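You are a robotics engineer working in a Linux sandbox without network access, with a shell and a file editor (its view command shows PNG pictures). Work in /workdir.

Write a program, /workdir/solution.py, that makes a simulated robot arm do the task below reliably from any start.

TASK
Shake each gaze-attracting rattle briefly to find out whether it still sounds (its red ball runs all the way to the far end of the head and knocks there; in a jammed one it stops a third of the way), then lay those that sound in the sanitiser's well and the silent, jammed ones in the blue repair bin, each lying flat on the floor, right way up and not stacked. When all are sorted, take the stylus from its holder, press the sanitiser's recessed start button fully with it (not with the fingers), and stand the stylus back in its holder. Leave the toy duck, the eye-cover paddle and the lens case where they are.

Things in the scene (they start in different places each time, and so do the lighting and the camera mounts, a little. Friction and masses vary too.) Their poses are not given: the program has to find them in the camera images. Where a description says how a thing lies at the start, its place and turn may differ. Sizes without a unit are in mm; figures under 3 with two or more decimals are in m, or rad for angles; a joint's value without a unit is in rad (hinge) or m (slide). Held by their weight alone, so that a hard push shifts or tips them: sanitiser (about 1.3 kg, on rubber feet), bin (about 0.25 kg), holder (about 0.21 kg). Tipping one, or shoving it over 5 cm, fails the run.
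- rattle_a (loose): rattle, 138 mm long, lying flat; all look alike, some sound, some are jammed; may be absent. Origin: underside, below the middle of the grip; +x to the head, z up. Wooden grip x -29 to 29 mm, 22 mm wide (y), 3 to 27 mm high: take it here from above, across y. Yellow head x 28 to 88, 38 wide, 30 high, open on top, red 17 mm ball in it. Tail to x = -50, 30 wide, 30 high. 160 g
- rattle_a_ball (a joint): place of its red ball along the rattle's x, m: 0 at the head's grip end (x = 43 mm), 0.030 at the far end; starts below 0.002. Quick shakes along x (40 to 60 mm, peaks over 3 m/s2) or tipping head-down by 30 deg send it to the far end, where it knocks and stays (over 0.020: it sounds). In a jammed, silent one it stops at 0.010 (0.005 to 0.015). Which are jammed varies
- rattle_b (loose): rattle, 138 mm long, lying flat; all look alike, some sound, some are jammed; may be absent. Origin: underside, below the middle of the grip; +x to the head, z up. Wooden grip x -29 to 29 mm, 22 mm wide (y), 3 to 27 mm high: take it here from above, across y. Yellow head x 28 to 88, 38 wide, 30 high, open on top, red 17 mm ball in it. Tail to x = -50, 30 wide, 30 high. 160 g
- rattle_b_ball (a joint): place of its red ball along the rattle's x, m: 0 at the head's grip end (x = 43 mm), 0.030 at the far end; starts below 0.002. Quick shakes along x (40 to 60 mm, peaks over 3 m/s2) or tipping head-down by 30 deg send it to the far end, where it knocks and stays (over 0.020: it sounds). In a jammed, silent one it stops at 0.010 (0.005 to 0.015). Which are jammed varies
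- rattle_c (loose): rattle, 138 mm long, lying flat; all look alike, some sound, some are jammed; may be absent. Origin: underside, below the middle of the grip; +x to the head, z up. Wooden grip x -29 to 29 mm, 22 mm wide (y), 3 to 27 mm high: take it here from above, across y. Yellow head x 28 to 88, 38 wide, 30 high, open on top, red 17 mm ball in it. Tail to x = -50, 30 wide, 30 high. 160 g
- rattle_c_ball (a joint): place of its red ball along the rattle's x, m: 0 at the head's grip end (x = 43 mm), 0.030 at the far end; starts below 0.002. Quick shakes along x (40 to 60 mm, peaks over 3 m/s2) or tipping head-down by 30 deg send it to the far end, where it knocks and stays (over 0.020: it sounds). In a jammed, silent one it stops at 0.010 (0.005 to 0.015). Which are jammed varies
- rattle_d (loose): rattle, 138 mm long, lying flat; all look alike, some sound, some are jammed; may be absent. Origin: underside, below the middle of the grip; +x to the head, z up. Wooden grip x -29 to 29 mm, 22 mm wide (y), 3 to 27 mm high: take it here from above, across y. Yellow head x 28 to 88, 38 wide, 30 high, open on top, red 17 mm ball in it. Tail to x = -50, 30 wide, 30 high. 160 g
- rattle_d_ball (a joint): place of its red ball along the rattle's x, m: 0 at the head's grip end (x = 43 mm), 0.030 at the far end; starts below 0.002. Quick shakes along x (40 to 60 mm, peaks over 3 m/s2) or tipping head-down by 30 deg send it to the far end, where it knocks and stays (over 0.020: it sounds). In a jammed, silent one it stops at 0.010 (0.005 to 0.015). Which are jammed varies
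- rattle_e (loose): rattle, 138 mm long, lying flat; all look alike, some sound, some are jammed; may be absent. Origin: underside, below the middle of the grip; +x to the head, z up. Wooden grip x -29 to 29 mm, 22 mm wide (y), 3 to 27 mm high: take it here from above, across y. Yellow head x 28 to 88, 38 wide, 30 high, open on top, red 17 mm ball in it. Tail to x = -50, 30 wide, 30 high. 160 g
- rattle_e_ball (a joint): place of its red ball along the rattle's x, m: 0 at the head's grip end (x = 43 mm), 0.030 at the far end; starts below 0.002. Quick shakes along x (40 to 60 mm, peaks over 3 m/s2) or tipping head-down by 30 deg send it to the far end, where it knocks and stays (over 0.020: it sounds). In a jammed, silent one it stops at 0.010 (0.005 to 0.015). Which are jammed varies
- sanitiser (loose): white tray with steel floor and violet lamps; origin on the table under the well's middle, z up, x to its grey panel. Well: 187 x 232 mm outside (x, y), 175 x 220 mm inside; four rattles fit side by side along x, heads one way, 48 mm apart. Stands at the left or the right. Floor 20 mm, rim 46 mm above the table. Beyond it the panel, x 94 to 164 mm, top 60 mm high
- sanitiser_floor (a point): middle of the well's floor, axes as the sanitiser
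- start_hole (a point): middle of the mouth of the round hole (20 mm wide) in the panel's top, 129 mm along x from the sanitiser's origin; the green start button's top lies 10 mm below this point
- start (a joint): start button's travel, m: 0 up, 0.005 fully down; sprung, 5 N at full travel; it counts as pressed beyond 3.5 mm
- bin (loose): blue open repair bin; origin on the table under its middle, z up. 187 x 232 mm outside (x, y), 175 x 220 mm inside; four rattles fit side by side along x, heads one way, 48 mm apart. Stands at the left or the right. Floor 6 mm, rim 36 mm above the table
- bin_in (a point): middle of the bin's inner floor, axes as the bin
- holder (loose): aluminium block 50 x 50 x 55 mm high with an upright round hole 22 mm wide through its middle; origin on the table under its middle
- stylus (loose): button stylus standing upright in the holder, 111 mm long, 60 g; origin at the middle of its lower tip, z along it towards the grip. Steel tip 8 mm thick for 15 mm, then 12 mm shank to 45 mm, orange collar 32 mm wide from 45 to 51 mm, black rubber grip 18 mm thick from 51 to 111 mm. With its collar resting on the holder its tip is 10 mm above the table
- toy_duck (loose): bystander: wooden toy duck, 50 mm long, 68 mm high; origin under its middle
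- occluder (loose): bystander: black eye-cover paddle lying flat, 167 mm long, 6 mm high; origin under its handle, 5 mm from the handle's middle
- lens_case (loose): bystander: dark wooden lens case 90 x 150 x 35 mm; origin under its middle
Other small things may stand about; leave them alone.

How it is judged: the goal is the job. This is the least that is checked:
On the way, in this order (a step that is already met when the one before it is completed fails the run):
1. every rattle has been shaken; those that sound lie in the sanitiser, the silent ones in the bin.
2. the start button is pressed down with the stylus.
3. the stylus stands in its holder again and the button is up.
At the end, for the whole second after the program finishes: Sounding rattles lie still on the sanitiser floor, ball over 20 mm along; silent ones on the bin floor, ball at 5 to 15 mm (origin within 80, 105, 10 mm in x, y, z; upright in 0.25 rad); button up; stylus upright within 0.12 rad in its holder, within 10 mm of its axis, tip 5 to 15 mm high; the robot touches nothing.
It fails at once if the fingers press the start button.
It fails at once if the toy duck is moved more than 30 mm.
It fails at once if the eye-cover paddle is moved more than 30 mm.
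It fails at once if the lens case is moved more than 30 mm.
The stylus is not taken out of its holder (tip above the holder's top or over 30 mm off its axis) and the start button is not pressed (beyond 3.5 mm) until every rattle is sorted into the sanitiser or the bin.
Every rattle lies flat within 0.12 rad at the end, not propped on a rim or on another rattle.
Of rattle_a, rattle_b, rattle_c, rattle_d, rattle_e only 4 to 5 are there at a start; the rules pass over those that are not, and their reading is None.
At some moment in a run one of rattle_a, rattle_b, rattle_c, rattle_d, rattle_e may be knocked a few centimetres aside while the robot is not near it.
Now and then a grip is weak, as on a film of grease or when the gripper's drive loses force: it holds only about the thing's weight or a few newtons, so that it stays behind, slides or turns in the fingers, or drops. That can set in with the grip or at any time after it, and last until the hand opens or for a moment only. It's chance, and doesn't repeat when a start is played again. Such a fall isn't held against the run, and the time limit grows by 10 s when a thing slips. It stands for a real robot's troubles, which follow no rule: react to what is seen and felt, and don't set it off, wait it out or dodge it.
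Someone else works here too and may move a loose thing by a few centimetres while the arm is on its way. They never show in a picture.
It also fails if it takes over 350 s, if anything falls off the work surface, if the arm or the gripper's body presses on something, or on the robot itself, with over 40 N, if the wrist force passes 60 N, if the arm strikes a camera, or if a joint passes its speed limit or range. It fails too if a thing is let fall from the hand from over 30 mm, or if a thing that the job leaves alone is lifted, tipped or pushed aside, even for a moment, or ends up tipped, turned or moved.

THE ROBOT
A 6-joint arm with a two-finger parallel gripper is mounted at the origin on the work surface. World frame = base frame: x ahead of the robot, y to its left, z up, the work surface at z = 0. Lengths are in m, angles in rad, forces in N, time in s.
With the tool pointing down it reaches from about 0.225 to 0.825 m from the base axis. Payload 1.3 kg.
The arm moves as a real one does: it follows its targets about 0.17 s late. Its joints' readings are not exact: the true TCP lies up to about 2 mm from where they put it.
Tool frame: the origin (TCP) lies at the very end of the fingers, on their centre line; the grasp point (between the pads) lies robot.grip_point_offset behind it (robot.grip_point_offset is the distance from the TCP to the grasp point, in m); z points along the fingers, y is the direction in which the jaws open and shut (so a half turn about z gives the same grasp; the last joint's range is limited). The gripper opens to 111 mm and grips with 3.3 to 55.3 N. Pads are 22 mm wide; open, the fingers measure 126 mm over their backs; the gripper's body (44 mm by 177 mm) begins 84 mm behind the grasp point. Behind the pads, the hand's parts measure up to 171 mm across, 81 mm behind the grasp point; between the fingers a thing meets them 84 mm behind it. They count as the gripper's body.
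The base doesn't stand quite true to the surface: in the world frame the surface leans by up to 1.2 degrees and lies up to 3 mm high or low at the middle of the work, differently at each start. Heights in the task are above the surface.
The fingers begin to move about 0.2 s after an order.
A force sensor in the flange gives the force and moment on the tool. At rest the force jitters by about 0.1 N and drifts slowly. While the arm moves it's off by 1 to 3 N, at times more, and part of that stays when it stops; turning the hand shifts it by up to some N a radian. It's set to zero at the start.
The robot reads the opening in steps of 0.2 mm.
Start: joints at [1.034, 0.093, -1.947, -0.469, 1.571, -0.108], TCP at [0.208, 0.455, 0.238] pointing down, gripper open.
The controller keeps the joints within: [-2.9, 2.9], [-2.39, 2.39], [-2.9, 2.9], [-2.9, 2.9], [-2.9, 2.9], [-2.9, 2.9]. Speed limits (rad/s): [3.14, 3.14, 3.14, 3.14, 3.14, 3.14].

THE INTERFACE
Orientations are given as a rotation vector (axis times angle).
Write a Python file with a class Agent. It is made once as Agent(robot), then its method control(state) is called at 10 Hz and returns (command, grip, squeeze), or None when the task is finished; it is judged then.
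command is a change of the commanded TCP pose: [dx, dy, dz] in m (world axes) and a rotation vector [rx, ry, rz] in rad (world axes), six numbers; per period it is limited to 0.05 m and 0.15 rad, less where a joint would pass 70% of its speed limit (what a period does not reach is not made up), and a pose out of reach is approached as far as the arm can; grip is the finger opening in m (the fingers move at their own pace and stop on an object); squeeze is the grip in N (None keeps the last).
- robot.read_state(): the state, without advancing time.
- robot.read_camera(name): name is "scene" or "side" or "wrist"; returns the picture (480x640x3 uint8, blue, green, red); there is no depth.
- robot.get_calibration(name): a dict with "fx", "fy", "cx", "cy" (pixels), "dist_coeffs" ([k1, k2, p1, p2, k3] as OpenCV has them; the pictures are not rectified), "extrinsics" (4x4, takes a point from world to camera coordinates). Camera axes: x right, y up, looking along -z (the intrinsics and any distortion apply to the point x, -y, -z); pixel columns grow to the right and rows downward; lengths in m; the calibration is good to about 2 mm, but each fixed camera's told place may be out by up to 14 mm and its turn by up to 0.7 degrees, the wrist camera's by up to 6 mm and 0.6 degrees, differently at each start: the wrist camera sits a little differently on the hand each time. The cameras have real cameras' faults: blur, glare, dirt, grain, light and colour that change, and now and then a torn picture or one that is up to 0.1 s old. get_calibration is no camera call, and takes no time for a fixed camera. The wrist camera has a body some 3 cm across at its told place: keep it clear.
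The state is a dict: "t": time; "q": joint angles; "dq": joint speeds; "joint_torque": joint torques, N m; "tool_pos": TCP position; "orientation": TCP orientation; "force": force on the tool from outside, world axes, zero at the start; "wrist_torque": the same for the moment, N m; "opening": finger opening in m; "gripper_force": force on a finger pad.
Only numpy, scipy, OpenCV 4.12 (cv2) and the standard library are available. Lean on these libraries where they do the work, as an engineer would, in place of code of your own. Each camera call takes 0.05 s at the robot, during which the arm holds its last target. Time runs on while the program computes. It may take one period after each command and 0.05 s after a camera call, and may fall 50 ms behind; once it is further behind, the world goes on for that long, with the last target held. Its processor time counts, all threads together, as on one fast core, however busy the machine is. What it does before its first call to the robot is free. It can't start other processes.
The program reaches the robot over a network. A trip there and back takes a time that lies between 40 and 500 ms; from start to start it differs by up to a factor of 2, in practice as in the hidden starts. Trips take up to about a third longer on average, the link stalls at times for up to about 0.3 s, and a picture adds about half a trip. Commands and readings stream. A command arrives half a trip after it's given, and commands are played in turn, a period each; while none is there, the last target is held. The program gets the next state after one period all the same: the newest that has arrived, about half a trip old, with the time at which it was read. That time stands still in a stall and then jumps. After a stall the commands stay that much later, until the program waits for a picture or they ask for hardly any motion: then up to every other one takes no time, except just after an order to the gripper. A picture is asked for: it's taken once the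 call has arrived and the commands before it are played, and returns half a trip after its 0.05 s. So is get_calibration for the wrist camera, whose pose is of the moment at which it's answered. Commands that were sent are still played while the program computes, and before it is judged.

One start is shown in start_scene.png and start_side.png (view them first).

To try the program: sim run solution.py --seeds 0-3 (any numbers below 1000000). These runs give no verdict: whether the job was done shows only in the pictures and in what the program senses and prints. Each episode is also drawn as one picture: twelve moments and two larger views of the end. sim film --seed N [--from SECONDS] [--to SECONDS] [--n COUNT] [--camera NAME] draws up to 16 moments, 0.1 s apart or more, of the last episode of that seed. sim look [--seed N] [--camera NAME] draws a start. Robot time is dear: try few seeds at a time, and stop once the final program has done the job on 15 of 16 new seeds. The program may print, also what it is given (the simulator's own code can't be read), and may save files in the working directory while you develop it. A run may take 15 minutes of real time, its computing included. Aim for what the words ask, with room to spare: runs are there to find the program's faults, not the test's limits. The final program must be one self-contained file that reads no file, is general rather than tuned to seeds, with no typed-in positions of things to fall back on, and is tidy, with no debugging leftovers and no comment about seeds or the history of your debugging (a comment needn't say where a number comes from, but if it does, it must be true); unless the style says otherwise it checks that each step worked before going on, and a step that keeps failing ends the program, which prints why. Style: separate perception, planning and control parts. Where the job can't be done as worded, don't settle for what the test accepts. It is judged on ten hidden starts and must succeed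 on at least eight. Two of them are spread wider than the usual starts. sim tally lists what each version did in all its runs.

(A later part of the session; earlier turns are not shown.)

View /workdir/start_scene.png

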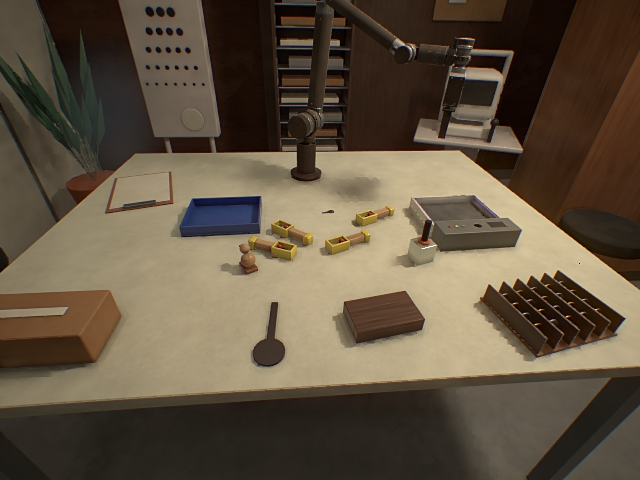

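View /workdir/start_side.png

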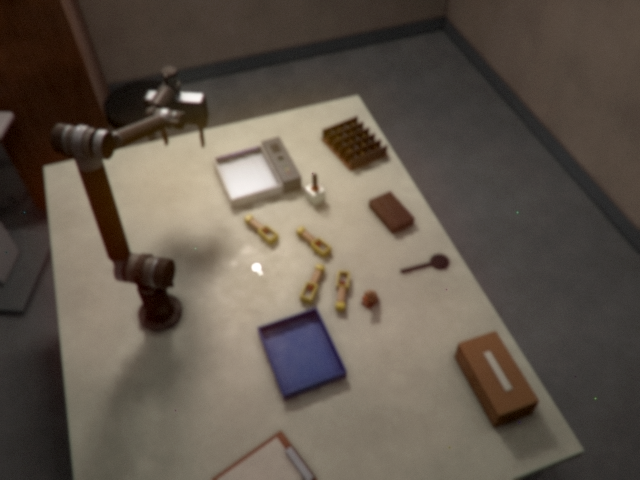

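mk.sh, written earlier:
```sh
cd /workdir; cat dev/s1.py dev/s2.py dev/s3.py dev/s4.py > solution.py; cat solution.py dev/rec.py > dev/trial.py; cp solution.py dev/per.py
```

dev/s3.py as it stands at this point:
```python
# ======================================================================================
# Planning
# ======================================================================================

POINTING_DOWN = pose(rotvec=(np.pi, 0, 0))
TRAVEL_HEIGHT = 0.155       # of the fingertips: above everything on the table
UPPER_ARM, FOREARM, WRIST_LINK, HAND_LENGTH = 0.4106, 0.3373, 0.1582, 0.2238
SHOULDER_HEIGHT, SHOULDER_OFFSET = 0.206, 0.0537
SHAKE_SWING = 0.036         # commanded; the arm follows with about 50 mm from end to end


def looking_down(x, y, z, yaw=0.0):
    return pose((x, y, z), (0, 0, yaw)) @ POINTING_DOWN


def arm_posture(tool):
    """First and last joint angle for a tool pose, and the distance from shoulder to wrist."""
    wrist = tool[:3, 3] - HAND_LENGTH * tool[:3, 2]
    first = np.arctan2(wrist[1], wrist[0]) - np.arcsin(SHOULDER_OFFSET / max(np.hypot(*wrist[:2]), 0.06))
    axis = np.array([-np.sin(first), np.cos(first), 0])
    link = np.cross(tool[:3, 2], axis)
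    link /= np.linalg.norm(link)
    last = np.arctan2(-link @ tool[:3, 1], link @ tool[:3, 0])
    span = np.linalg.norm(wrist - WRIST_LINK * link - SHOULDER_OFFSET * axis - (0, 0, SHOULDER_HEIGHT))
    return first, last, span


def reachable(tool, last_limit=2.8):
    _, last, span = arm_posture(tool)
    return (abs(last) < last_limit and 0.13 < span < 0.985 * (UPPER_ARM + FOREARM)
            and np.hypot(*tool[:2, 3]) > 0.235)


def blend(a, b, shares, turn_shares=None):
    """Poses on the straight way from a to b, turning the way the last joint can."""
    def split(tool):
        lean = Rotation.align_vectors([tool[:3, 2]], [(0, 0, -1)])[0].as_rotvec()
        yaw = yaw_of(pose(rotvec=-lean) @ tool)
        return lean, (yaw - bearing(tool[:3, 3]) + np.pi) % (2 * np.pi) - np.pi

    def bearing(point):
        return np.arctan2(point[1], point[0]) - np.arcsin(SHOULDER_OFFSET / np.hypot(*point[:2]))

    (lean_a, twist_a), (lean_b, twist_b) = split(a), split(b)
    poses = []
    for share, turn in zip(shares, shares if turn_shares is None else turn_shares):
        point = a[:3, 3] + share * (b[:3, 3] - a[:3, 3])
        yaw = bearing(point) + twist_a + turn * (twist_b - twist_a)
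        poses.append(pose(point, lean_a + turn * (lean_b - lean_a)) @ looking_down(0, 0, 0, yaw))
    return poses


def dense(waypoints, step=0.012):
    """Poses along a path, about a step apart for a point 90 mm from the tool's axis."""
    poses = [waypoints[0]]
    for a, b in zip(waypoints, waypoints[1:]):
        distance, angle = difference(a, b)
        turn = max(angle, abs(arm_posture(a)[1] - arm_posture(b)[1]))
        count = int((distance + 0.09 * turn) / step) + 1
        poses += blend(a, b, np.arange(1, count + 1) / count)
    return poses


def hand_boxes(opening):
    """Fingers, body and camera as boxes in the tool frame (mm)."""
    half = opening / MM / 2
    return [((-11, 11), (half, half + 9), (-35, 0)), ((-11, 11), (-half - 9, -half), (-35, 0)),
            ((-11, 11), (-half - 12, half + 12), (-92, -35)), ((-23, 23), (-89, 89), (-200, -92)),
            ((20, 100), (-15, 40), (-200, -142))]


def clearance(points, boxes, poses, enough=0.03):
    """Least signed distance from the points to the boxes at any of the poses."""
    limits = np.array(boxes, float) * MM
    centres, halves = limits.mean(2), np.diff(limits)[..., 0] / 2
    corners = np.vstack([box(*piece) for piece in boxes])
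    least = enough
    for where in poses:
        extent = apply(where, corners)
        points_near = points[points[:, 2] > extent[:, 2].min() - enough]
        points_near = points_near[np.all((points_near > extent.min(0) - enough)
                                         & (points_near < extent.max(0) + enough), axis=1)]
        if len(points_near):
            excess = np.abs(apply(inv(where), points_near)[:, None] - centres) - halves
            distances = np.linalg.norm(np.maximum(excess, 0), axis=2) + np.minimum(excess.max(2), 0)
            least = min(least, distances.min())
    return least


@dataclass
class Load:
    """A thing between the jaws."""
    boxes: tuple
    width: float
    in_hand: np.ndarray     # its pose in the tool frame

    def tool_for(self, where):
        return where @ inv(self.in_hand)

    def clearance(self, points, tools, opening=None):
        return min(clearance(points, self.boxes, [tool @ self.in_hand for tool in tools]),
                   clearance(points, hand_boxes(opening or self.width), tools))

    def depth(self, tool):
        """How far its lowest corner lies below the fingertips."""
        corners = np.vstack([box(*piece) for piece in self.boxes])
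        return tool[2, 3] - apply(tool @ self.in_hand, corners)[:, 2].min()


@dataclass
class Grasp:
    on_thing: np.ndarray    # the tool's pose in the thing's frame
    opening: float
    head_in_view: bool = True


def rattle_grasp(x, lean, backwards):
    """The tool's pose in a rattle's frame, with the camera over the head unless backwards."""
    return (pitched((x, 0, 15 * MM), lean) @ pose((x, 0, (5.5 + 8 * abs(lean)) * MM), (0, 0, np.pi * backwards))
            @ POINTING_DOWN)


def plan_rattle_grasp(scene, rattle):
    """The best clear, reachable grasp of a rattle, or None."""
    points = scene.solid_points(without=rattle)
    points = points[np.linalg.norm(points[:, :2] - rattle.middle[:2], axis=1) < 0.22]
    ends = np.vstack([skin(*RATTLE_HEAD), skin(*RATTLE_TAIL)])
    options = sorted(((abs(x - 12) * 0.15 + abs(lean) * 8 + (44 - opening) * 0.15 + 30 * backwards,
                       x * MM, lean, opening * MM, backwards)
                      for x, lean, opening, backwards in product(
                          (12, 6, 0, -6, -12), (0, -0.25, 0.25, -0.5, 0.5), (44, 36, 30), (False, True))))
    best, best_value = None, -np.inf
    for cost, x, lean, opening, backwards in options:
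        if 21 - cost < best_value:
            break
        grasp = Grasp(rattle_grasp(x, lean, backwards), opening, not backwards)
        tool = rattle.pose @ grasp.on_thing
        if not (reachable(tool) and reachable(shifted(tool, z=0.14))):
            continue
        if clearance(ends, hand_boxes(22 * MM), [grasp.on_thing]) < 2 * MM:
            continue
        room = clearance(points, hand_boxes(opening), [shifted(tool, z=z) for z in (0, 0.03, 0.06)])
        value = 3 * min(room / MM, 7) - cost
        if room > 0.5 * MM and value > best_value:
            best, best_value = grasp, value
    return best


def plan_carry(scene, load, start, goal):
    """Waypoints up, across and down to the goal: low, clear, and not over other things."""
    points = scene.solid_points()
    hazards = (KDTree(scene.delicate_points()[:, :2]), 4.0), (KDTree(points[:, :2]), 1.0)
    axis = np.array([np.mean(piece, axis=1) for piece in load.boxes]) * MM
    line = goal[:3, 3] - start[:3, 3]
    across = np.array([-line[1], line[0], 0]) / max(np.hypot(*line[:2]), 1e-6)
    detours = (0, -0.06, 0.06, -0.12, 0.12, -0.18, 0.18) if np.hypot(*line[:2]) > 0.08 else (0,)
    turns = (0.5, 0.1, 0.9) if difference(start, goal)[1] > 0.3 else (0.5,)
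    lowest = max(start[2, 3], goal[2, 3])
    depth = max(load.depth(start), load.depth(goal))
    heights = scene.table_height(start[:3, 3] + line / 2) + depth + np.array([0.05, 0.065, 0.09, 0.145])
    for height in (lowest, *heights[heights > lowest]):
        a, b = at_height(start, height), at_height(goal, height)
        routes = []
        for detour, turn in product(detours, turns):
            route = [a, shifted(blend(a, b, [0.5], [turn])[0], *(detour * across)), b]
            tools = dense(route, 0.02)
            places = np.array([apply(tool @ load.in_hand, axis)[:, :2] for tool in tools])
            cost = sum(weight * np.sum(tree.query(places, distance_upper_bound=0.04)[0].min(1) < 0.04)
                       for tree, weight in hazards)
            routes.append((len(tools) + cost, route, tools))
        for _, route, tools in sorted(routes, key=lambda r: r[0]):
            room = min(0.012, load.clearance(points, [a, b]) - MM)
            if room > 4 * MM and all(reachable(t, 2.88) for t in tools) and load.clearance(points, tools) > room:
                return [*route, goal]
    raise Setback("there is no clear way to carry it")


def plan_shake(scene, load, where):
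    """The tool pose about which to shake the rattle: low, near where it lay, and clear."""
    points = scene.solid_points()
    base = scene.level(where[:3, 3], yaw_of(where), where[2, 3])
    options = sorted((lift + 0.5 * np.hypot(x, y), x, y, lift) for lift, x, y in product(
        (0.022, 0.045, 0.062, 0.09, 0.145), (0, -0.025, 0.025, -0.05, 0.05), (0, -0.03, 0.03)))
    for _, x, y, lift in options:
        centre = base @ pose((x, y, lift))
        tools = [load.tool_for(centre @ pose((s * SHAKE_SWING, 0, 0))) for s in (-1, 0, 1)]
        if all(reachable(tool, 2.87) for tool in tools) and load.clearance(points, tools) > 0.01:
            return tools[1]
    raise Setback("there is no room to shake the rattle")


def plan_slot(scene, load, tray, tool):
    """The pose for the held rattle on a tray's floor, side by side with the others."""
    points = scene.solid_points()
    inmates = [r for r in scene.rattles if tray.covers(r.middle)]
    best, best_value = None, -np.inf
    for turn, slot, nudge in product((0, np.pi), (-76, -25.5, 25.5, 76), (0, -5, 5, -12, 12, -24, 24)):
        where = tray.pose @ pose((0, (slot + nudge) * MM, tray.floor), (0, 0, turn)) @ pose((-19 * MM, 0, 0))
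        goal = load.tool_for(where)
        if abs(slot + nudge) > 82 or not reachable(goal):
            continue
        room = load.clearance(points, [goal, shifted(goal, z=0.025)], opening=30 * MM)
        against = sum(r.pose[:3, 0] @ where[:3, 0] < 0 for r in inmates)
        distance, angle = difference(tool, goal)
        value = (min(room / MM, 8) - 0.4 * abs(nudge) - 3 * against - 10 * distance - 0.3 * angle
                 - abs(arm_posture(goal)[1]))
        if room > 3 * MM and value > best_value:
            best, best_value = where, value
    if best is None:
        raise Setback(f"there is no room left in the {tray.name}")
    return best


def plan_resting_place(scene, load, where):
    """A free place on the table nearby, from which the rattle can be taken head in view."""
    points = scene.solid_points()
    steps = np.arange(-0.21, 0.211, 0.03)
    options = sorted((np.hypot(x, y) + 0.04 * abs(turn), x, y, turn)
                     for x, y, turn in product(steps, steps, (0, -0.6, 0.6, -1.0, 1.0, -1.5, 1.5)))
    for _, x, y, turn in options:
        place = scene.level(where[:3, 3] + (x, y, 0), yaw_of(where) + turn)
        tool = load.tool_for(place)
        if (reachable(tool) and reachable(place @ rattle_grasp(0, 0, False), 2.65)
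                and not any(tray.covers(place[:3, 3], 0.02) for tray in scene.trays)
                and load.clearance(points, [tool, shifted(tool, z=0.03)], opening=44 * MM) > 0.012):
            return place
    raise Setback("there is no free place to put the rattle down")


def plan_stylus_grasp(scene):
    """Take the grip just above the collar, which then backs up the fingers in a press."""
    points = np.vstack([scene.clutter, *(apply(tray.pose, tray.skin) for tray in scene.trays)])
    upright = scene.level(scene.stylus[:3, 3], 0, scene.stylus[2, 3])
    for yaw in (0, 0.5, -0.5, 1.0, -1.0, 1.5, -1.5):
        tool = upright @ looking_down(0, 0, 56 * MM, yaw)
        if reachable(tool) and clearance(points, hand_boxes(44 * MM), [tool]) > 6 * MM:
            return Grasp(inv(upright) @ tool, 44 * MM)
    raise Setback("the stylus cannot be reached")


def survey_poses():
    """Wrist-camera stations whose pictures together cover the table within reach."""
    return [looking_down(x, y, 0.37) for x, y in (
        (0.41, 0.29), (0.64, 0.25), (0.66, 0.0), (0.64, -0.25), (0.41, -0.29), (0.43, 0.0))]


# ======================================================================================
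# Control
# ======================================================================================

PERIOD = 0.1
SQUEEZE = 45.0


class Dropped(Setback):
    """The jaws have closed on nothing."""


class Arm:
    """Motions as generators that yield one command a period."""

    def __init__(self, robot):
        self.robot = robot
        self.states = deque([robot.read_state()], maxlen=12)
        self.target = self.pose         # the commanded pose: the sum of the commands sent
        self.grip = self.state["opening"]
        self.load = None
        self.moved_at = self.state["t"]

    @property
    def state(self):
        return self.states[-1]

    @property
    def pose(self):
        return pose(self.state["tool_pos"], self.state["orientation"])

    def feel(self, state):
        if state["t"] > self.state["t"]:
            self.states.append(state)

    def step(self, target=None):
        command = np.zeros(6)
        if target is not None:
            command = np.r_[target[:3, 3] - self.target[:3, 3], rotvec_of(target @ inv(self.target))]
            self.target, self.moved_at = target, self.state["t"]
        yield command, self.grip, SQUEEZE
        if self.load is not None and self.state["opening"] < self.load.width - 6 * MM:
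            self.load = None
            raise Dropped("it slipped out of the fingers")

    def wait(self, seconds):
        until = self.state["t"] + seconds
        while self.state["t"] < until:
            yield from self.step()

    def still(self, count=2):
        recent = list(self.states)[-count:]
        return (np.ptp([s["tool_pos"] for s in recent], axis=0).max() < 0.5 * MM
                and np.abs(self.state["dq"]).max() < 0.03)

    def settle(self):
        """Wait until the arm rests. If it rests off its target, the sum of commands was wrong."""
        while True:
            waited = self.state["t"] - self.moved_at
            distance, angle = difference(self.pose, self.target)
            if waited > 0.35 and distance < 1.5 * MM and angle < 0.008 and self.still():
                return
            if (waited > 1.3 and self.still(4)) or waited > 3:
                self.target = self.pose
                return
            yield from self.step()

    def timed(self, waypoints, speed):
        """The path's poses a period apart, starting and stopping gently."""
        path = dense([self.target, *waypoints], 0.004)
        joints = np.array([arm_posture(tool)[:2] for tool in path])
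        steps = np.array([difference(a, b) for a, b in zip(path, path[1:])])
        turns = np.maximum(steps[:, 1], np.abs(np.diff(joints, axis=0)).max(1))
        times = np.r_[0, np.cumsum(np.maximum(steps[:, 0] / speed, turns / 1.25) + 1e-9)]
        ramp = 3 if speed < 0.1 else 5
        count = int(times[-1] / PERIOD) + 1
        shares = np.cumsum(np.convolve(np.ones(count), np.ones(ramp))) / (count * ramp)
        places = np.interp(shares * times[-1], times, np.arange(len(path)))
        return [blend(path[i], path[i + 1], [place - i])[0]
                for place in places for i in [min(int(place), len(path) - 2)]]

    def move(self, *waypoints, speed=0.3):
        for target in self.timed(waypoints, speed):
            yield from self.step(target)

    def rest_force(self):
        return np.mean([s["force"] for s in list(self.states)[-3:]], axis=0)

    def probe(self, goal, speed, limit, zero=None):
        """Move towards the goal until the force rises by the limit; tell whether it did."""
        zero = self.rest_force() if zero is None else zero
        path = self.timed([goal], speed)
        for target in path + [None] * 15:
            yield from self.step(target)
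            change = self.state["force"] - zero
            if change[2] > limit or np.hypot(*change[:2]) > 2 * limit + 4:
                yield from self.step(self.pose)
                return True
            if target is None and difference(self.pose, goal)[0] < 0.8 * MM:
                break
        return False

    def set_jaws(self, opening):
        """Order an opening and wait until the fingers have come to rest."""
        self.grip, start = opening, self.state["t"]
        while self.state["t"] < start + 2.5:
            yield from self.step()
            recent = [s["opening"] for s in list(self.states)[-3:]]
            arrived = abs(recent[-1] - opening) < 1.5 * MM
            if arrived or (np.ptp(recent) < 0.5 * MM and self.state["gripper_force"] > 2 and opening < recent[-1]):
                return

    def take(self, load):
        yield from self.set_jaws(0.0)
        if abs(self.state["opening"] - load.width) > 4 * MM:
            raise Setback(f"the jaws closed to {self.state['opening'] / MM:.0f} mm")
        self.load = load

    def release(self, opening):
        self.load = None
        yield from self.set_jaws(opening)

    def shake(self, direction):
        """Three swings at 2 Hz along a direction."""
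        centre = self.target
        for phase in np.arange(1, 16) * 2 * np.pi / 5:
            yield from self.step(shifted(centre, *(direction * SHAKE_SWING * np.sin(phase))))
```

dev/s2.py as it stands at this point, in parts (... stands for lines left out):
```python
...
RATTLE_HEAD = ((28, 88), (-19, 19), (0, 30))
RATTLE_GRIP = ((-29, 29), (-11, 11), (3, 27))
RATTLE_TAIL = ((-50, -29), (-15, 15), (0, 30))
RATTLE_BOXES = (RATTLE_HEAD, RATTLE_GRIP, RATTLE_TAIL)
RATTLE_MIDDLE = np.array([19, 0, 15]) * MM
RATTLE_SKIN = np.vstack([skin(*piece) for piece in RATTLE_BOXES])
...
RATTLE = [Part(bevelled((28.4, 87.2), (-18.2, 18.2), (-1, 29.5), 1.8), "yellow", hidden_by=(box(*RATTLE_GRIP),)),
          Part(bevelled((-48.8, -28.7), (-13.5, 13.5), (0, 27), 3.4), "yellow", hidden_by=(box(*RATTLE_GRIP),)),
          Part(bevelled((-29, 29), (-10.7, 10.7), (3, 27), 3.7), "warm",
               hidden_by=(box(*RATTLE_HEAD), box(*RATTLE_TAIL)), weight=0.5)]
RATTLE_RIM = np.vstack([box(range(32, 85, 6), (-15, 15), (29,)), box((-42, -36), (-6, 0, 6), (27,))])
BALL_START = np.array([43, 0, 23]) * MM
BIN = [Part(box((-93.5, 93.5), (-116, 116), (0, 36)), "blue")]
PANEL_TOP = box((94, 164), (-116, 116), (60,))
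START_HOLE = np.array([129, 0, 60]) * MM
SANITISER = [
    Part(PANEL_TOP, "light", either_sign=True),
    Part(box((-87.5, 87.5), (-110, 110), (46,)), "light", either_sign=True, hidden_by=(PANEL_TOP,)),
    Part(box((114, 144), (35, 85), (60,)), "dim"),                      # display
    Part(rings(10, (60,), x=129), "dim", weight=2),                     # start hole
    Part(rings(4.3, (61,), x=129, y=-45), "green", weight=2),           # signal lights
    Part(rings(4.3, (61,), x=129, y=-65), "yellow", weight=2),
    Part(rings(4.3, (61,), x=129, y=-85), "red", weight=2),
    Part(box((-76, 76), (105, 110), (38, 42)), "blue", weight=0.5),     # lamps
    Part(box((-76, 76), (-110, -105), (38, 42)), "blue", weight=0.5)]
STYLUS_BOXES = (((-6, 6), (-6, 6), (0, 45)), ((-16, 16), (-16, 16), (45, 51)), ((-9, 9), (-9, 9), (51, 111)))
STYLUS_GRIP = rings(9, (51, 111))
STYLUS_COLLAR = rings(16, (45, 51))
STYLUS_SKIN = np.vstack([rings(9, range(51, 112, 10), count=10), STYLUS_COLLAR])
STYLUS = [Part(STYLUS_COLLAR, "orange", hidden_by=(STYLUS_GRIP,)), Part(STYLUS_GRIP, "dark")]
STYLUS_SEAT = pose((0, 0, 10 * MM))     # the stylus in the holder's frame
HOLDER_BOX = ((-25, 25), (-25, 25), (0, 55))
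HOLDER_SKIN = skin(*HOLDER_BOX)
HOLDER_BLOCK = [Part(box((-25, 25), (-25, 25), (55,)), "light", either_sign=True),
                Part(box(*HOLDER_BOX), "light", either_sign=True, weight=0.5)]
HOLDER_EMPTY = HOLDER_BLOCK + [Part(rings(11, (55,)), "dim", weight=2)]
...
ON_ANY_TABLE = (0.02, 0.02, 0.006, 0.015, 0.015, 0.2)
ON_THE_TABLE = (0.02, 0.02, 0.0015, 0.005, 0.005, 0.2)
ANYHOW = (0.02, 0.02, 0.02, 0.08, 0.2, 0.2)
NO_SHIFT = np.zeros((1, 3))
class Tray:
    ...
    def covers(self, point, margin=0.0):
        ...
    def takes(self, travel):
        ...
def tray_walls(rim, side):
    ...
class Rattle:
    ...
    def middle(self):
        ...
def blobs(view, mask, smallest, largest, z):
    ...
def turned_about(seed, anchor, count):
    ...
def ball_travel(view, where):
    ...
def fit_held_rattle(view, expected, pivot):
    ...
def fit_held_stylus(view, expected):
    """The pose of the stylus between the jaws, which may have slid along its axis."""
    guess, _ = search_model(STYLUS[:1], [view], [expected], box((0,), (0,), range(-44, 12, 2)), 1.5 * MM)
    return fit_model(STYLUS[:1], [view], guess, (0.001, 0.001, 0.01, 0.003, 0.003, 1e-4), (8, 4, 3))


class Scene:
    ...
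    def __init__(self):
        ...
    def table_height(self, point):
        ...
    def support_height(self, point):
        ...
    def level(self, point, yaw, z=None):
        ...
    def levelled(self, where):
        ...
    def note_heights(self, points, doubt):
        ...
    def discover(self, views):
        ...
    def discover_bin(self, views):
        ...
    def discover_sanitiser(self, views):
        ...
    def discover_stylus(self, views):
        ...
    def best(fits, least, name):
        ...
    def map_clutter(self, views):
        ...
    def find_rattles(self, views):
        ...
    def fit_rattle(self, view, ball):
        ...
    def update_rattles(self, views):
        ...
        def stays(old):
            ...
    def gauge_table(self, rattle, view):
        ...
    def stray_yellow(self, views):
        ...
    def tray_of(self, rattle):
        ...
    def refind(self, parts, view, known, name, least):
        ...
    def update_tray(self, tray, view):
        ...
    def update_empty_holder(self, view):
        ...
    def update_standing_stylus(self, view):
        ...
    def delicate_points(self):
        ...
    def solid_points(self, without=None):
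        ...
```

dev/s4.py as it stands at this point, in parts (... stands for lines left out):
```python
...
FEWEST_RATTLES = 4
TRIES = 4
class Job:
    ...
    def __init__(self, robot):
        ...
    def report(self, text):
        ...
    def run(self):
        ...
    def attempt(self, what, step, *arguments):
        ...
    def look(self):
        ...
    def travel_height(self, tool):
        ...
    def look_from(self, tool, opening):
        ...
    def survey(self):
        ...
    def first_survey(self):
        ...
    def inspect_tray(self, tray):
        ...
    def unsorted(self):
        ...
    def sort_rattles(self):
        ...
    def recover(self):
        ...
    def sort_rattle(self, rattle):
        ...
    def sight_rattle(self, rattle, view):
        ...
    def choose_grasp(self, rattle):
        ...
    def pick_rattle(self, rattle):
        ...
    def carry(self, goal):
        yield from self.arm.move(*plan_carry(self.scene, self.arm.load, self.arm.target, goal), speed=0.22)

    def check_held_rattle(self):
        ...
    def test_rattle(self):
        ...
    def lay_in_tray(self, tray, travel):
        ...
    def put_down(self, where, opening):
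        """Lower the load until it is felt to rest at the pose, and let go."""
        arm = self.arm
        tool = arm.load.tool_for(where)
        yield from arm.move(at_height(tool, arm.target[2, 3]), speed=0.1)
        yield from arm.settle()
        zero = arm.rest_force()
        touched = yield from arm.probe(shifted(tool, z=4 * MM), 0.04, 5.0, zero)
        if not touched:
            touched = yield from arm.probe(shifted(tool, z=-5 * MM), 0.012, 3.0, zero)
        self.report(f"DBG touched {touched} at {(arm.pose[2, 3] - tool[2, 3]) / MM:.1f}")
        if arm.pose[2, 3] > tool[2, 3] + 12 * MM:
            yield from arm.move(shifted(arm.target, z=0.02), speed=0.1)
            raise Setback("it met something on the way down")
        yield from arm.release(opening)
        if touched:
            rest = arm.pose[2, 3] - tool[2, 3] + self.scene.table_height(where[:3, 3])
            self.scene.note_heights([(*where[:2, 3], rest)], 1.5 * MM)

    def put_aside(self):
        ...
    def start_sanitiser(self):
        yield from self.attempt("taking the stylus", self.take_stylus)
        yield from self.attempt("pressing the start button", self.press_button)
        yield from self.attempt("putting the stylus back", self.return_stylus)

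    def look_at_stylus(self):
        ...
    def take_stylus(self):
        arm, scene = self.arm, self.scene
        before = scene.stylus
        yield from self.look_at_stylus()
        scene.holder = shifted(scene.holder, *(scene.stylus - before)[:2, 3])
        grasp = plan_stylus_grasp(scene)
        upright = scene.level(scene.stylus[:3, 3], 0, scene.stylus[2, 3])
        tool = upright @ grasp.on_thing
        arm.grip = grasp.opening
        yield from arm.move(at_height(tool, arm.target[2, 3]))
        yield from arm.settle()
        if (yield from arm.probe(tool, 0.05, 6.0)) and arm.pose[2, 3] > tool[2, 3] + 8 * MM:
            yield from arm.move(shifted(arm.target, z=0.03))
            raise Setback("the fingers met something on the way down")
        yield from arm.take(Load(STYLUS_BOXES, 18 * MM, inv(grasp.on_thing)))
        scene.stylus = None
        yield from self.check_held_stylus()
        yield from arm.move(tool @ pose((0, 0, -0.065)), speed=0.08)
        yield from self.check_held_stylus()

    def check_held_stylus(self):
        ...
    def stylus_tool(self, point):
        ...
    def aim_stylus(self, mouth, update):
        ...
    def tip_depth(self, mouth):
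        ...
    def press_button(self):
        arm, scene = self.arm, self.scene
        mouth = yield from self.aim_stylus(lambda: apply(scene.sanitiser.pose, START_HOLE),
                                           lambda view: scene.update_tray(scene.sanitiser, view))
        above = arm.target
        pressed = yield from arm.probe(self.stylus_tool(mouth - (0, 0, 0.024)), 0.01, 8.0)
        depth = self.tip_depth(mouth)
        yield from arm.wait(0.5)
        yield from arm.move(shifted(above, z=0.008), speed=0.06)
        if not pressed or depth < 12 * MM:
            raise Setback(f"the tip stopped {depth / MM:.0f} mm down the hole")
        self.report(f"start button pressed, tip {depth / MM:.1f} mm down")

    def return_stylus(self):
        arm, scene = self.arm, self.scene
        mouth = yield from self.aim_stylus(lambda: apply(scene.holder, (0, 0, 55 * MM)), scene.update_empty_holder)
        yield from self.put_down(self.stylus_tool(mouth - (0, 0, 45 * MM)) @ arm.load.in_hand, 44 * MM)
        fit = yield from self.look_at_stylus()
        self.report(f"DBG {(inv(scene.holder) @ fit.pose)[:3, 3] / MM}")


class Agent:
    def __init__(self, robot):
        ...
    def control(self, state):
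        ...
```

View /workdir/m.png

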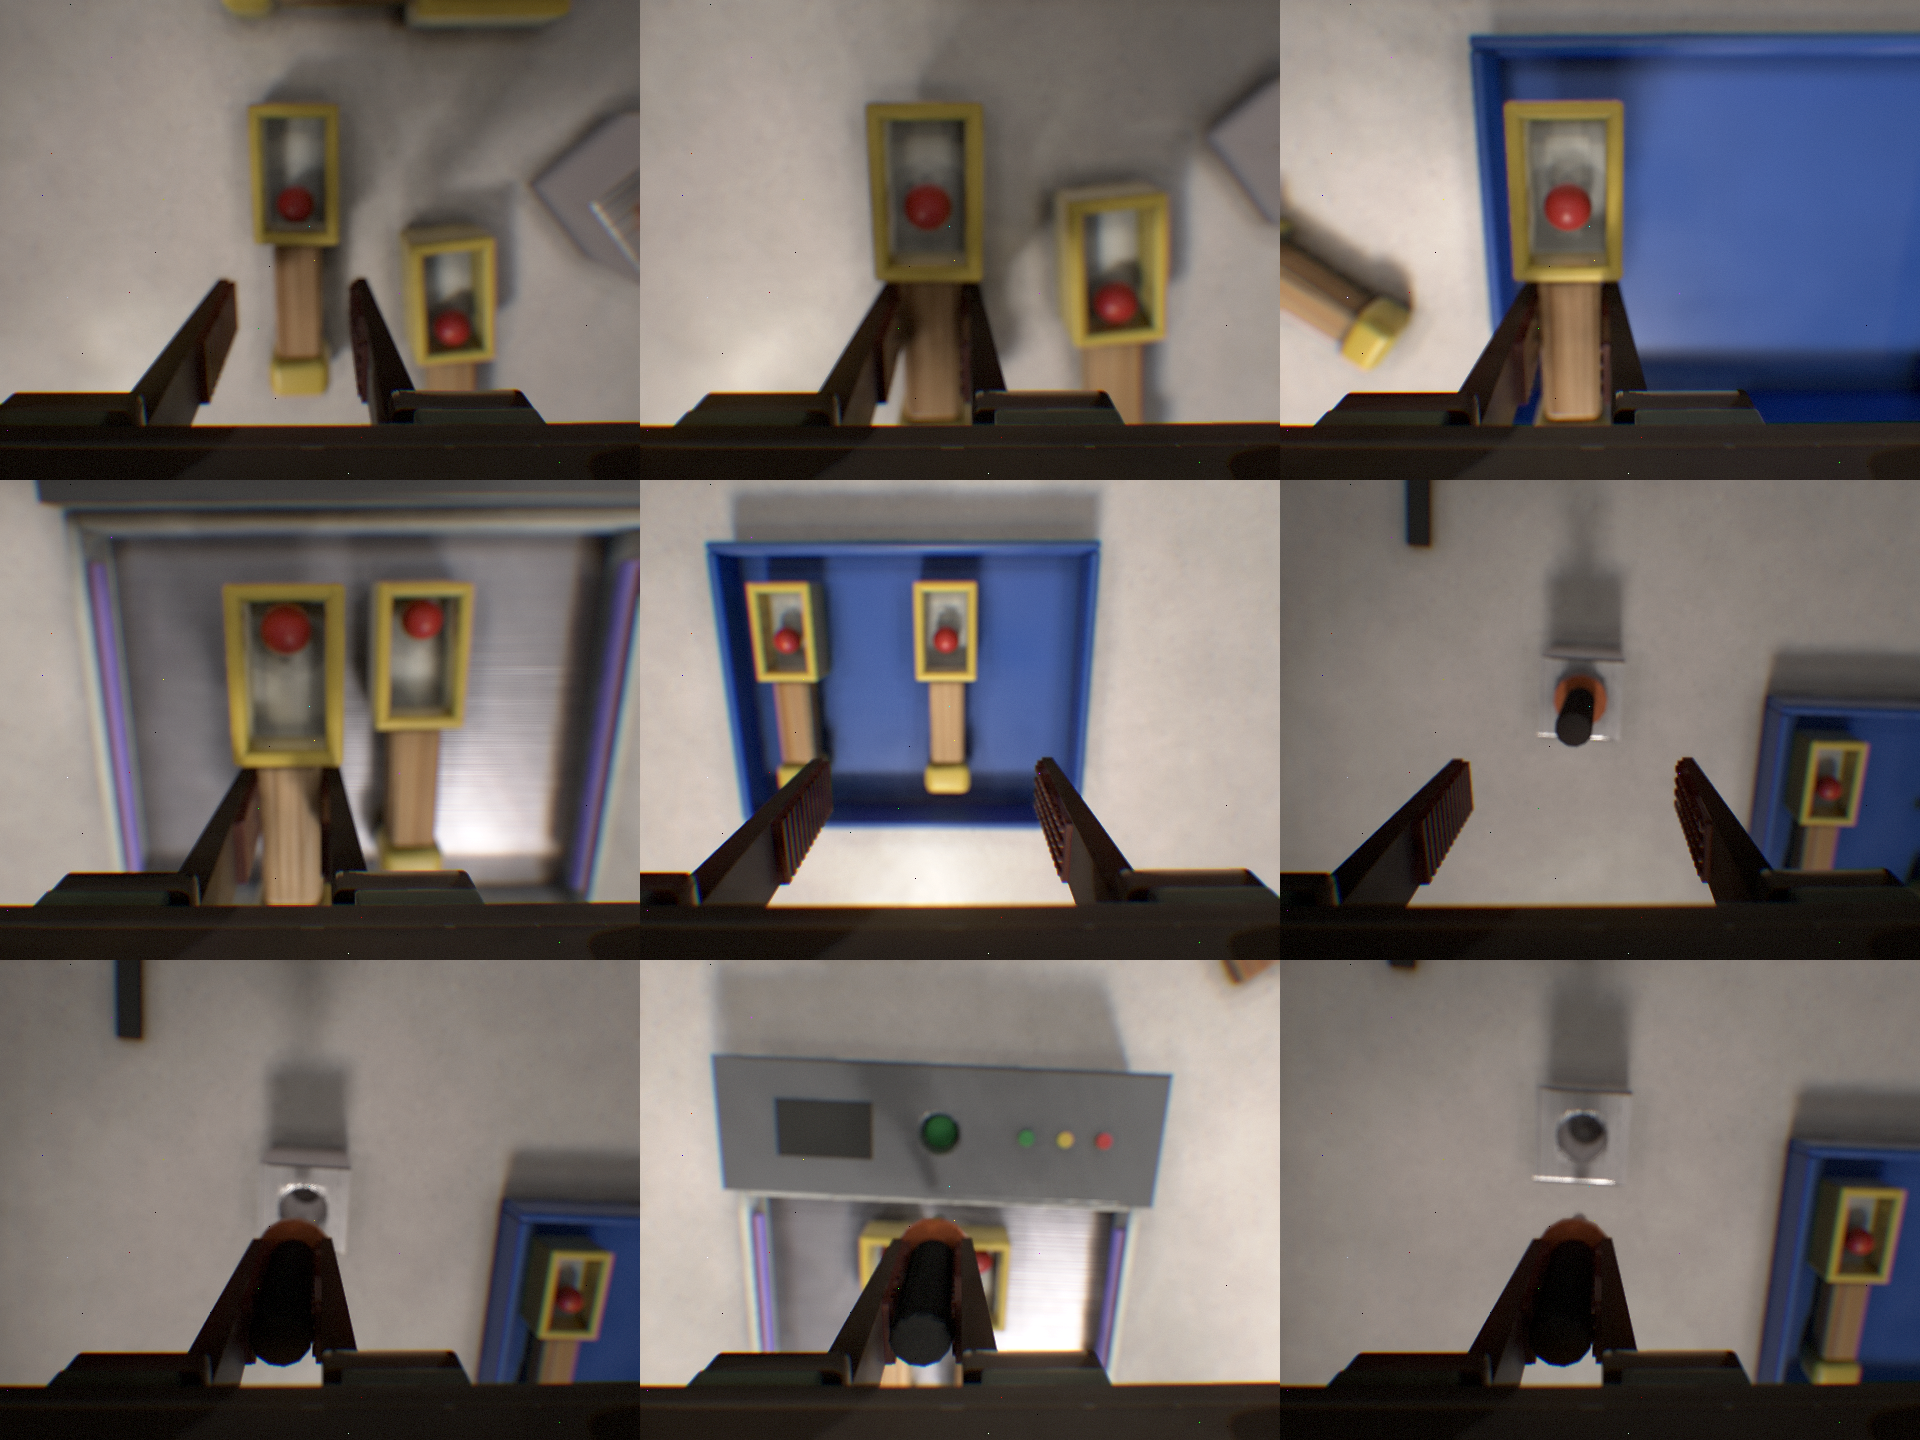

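```bash
cd /workdir; python3 - <<'E'
s=open('dev/s3.py').read()
s=s.replace('''            change = self.state["force"] - zero
            if change[2] > limit or np.hypot(*change[:2]) > 2 * limit + 4:
                yield from self.step(self.pose)
                return True
''','''            change = self.state["force"] - zero
            if change[2] > limit or np.hypot(*change[:2]) > 2 * limit + 4:
                yield from self.step(at_height(self.target, self.pose[2, 3]))
                return True
''')
s=s.replace('''    def rest_force''','''    def move_over(self, waypoints, speed):
        """Along a carrying route, stopping between going up, across and down."""
        for leg, pace in ((waypoints[:1], 0.1), (waypoints[1:-1], speed), (waypoints[-1:], 0.1)):
            if any(max(difference(self.target, waypoint)) > 1e-4 for waypoint in leg):
                yield from self.move(*leg, speed=pace)

    def rest_force''')
open('dev/s3.py','w').write(s)
s=open('dev/s2.py').read()
s=s.replace('''    return fit_model(STYLUS[:1], [view], guess, (0.001, 0.001, 0.01, 0.003, 0.003, 1e-4), (8, 4, 3))''','''    return fit_model(STYLUS, [view], guess, (0.001, 0.001, 0.005, 0.01, 0.01, 1e-4), (8, 4, 3))''')
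open('dev/s2.py','w').write(s)
s=open('dev/s4.py').read()
s=s.replace("yield from self.arm.move(*plan_carry(self.scene, self.arm.load, self.arm.target, goal), speed=0.22)","yield from self.arm.move_over(plan_carry(self.scene, self.arm.load, self.arm.target, goal), 0.22)")
s=s.replace('''        if touched:
            rest = arm.pose[2, 3] - tool[2, 3] + self.scene.table_height(where[:3, 3])
            self.scene.note_heights([(*where[:2, 3], rest)], 1.5 * MM)
''','')
s=s.replace('''        yield from arm.wait(0.5)
''','')
s=s.replace('''        yield from self.attempt("taking the stylus", self.take_stylus)
        yield from self.attempt("pressing the start button", self.press_button)
        yield from self.attempt("putting the stylus back", self.return_stylus)
''','''        self.pressed = False
        yield from self.attempt("using the stylus", self.use_stylus)

    def use_stylus(self):
        if self.arm.load is None:
            yield from self.take_stylus()
        if not self.pressed:
            yield from self.press_button()
            self.pressed = True
        yield from self.return_stylus()
''')
s=s.replace('''        before = scene.stylus
        yield from self.look_at_stylus()
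        scene.holder = shifted(scene.holder, *(scene.stylus - before)[:2, 3])
''','''        yield from self.look_at_stylus()
        scene.holder = shifted(scene.holder, *(scene.stylus - scene.holder)[:2, 3])
''')
open('dev/s4.py','w').write(s)
E
sh dev/mk.sh; time sim run dev/trial.py --seeds 0-3 | grep -v 'DBG hover'
```

```text
seed 0: ran (177.95 s, 8.41 s of it while the program computed)
  peaks (forces smoothed over 0.04 s; joint_speed as a share of its limit): {'wrist_N': 9.7, 'joint_speed': 0.4}; upsets: ['rattle_a knocked at 52.7 s']
  printed:
    tag 21112
      14.5 s  found 4 rattles
      27.7 s  DBG slip 0.5 travel 0.011
      30.4 s  DBG slip 0.2 travel 0.011
      30.4 s  ball at 11 mm: this one goes into the bin
      34.0 s  DBG slip 2.2 slot moved (np.float64(0.0018875728957519337), np.float64(0.0075962248801690335))
      37.3 s  DBG touched True at 2.3
      53.8 s  DBG slip 1.8 travel 0.0105
      57.3 s  DBG slip 2.1 travel 0.0105
      57.3 s  ball at 10 mm: this one goes into the bin
      63.3 s  DBG slip 3.2 slot moved (np.float64(0.05004535003109615), np.float64(0.0036821249374970376))
      65.3 s  DBG slip 12.7 slot moved (np.float64(0.004416358937273776), np.float64(0.0012746739317910257))
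      69.7 s  DBG touched False at -4.6
      84.9 s  DBG slip 0.4 travel 0.0105
      88.1 s  DBG slip 0.4 travel 0.0105
      88.1 s  ball at 10 mm: this one goes into the bin
      93.2 s  DBG slip 2.8 slot moved (np.float64(0.0007933841028274691), np.float64(0.001694192567157144))
      96.8 s  DBG touched True at 1.6
     113.4 s  DBG slip 0.3 travel 0.0305
     113.4 s  ball at 30 mm: this one goes into the sanitiser
     117.7 s  DBG slip 6.1 slot moved (np.float64(0.00294799216681199), np.float64(0.004326906899406192))
     121.5 s  DBG touched True at 2.3
     145.5 s  all 4 rattles are sorted
     152.8 s  DBG stylus in hand [-0.01 -0.46 53.72] q 0.40 43
     154.5 s  DBG stylus in hand [ 0.07 -0.06 55.12] q 0.42 43
     157.4 s  DBG stylus in hand [-1.09 -0.13 60.01] q 0.78 41
     157.4 s  DBG aim [0.9  0.17 0.5 ]
     164.0 s  start button pressed, tip 18.6 mm down
     167.3 s  DBG stylus in hand [-1.57 -0.27 60.52] q 0.78 41
     167.3 s  DBG aim [ 0.27 -0.93  2.09]
     172.9 s  DBG touched False at -4.6
     175.6 s  DBG [ 1.44 -1.53  9.76]
     176.6 s  done
seed 1: ran (196.07 s, 12.97 s of it while the program computed)
  peaks (forces smoothed over 0.04 s; joint_speed as a share of its limit): {'wrist_N': 9.35, 'joint_speed': 0.4}; upsets: ['rattle_d knocked at 44.1 s']
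  printed:
    tag 44072
      14.5 s  found 4 rattles
      28.9 s  DBG slip 0.3 travel 0.031
      28.9 s  ball at 31 mm: this one goes into the sanitiser
      33.2 s  DBG slip 1.5 slot moved (np.float64(0.0018873188469312897), np.float64(0.004476712836938976))
      38.5 s  DBG touched True at 5.4
      57.2 s  DBG slip 4.5 travel 0.031
      57.2 s  ball at 31 mm: this one goes into the sanitiser
      65.6 s  sorting a rattle: the sanitiser is not seen clearly
      69.9 s  DBG touched True at 10.8
      87.0 s  DBG slip 0.5 travel 0.0305
      87.0 s  ball at 30 mm: this one goes into the sanitiser
      90.6 s  DBG slip 0.9 slot moved (np.float64(0.0014438490509559496), np.float64(0.003913829690618698))
      93.7 s  DBG touched True at 5.8
     108.0 s  DBG slip 0.6 travel 0.0305
     108.0 s  ball at 30 mm: this one goes into the sanitiser
     112.0 s  DBG slip 5.0 slot moved (np.float64(0.002231706533276284), np.float64(0.0029428369215958013))
     114.8 s  DBG touched True at 7.9
     130.9 s  DBG slip 2.1 travel 0.011
     134.2 s  DBG slip 2.2 travel 0.011
     134.2 s  ball at 11 mm: this one goes into the bin
     138.9 s  DBG slip 0.8 slot moved (np.float64(0.0017297464827544693), np.float64(0.011051609161283671))
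     142.3 s  DBG touched True at 2.7
     165.2 s  all 4 rattles are sorted
     172.0 s  DBG stylus in hand [ 0.03 -0.12 54.16] q 0.50 44
     173.7 s  DBG stylus in hand [-0.    0.07 54.47] q 0.53 43
     176.8 s  DBG stylus in hand [-1.13 -0.42 59.7 ] q 0.93 42
     176.8 s  DBG aim [1.92 0.53 0.74]
     183.1 s  start button pressed, tip 18.7 mm down
     186.1 s  DBG stylus in hand [-1.99 -0.48 60.66] q 0.93 41
     186.1 s  DBG aim [0.52 0.2  1.34]
     191.2 s  DBG touched False at -4.7
     193.7 s  DBG [ 2.38 -0.46  9.33]
     194.7 s  done
seed 2: ran (198.67 s, 9.78 s of it while the program computed)
  peaks (forces smoothed over 0.04 s; joint_speed as a share of its limit): {'wrist_N': 10.71, 'joint_speed': 0.41}; upsets: ['rattle_a was moved 19 mm at 20.2 s', 'rattle_e knocked at 71.7 s']
  printed:
    tag 17280
      15.5 s  found 4 rattles
      29.6 s  DBG slip 0.0 travel 0.011
      32.4 s  DBG slip 0.2 travel 0.011
      32.4 s  ball at 11 mm: this one goes into the bin
      36.1 s  DBG slip 2.0 slot moved (np.float64(0.0017129902005599486), np.float64(0.007878503182914713))
      40.6 s  DBG touched True at 3.2
      54.7 s  DBG slip 0.7 travel 0.0105
      57.2 s  DBG slip 0.3 travel 0.0105
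      57.2 s  ball at 10 mm: this one goes into the bin
      61.2 s  DBG slip 1.8 slot moved (np.float64(0.05052376005637975), np.float64(0.002929965585870872))
      63.2 s  DBG slip 2.2 slot moved (np.float64(0.0050827107002989706), np.float64(0.00515537899291439))
      68.2 s  DBG touched True at 0.0
      84.6 s  DBG slip 0.2 travel 0.0305
      84.6 s  ball at 30 mm: this one goes into the sanitiser
      91.0 s  DBG slip 2.3 slot moved (np.float64(0.0020846438839401808), np.float64(0.010542577722985095))
      93.9 s  DBG touched True at 6.2
     108.2 s  DBG slip 3.7 travel 0.033
     108.2 s  ball at 33 mm: this one goes into the sanitiser
     112.4 s  DBG slip 14.5 slot moved (np.float64(0.0031774232524022852), np.float64(0.005117879358252406))
     115.9 s  DBG touched True at 7.7
     140.6 s  3 rattles seen, 0 unsorted, strays [array([ 0.5 , -0.2 ,  0.03]), array([ 0.5 , -0.2 ,  0.03])]
     161.7 s  all 4 rattles are sorted
     170.3 s  DBG stylus in hand [-0.93 -0.49 61.56] q 0.76 41
     171.9 s  DBG stylus in hand [-1.4  -0.56 62.35] q 0.90 40
     176.7 s  DBG stylus in hand [-1.62 -0.67 62.68] q 0.95 40
     176.7 s  DBG aim [-0.07  0.45  0.13]
     183.4 s  start button pressed, tip 19.5 mm down
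     188.7 s  DBG stylus in hand [-1.65 -0.86 62.69] q 0.88 41
     188.7 s  DBG aim [ 0.57 -1.08  0.7 ]
     193.8 s  DBG touched False at -4.7
     196.3 s  DBG [ 1.31 -1.43 10.44]
     197.3 s  done
seed 3: ran (203.37 s, 11.5 s of it while the program computed)
  peaks (forces smoothed over 0.04 s; joint_speed as a share of its limit): {'wrist_N': 21.65, 'joint_speed': 0.41}; upsets: ['rattle_a was moved 25 mm at 17.9 s', 'rattle_e knocked at 42.1 s']
  printed:
    tag 78071
      13.9 s  found 4 rattles
      28.9 s  DBG slip 1.1 travel 0.0105
      31.4 s  DBG slip 0.3 travel 0.0105
      31.4 s  ball at 10 mm: this one goes into the bin
      34.8 s  DBG slip 4.5 slot moved (np.float64(0.0016668909876809), np.float64(0.021400755869855213))
      38.5 s  DBG touched True at 1.3
      52.9 s  DBG slip 1.6 travel 0.0105
      55.5 s  DBG slip 2.1 travel 0.0105
      55.5 s  ball at 10 mm: this one goes into the bin
      59.5 s  DBG slip 4.4 slot moved (np.float64(0.001608604797053368), np.float64(0.0030782467266334502))
      61.6 s  DBG touched True at 30.2
      62.3 s  sorting a rattle: it met something on the way down
      67.0 s  DBG touched True at 0.3
      81.3 s  DBG slip 1.6 travel 0.011
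      83.8 s  DBG slip 1.4 travel 0.011
      83.8 s  ball at 11 mm: this one goes into the bin
      87.7 s  DBG slip 3.2 slot moved (np.float64(0.00401668256481388), np.float64(0.007927695109614908))
      91.6 s  DBG touched True at 4.2
     107.3 s  DBG slip 0.2 travel 0.0305
     107.3 s  ball at 30 mm: this one goes into the sanitiser
     113.7 s  DBG slip 2.8 slot moved (np.float64(0.003943615427150842), np.float64(0.048762221885912053))
     117.7 s  DBG touched True at 0.0
     133.5 s  DBG slip 0.8 travel 0.0305
     133.5 s  ball at 30 mm: this one goes into the sanitiser
     141.4 s  DBG slip 4.2 slot moved (np.float64(0.0023214604437789615), np.float64(0.004814940018679981))
     145.6 s  DBG touched True at 0.3
     168.3 s  all 4 rattles are sorted
     175.8 s  DBG stylus in hand [-0.87 -0.58 58.38] q 0.98 42
     177.5 s  DBG stylus in hand [-1.11 -0.51 58.83] q 0.98 42
     182.0 s  DBG stylus in hand [-1.14 -0.53 58.82] q 0.98 42
     182.0 s  DBG aim [ 2.81  3.07 -5.78]
     188.8 s  start button pressed, tip 20.6 mm down
     192.6 s  DBG stylus in hand [-1.48 -0.61 57.05] q 0.98 42
     192.6 s  DBG aim [ 0.7  -0.68 -1.28]
     198.3 s  DBG touched True at -3.0
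     201.0 s  DBG [-2.4   5.54 10.04]
     202.0 s  done
seed 0 drawn, picture: /workdir/pics/film_12_0.png
seed 1 drawn, picture: /workdir/pics/film_12_1.png
seed 2 drawn, picture: /workdir/pics/film_12_2.png
seed 3 drawn, picture: /workdir/pics/film_12_3.png
4 run

real	3m29.815s
user	0m0.030s
sys	0m0.005s
```

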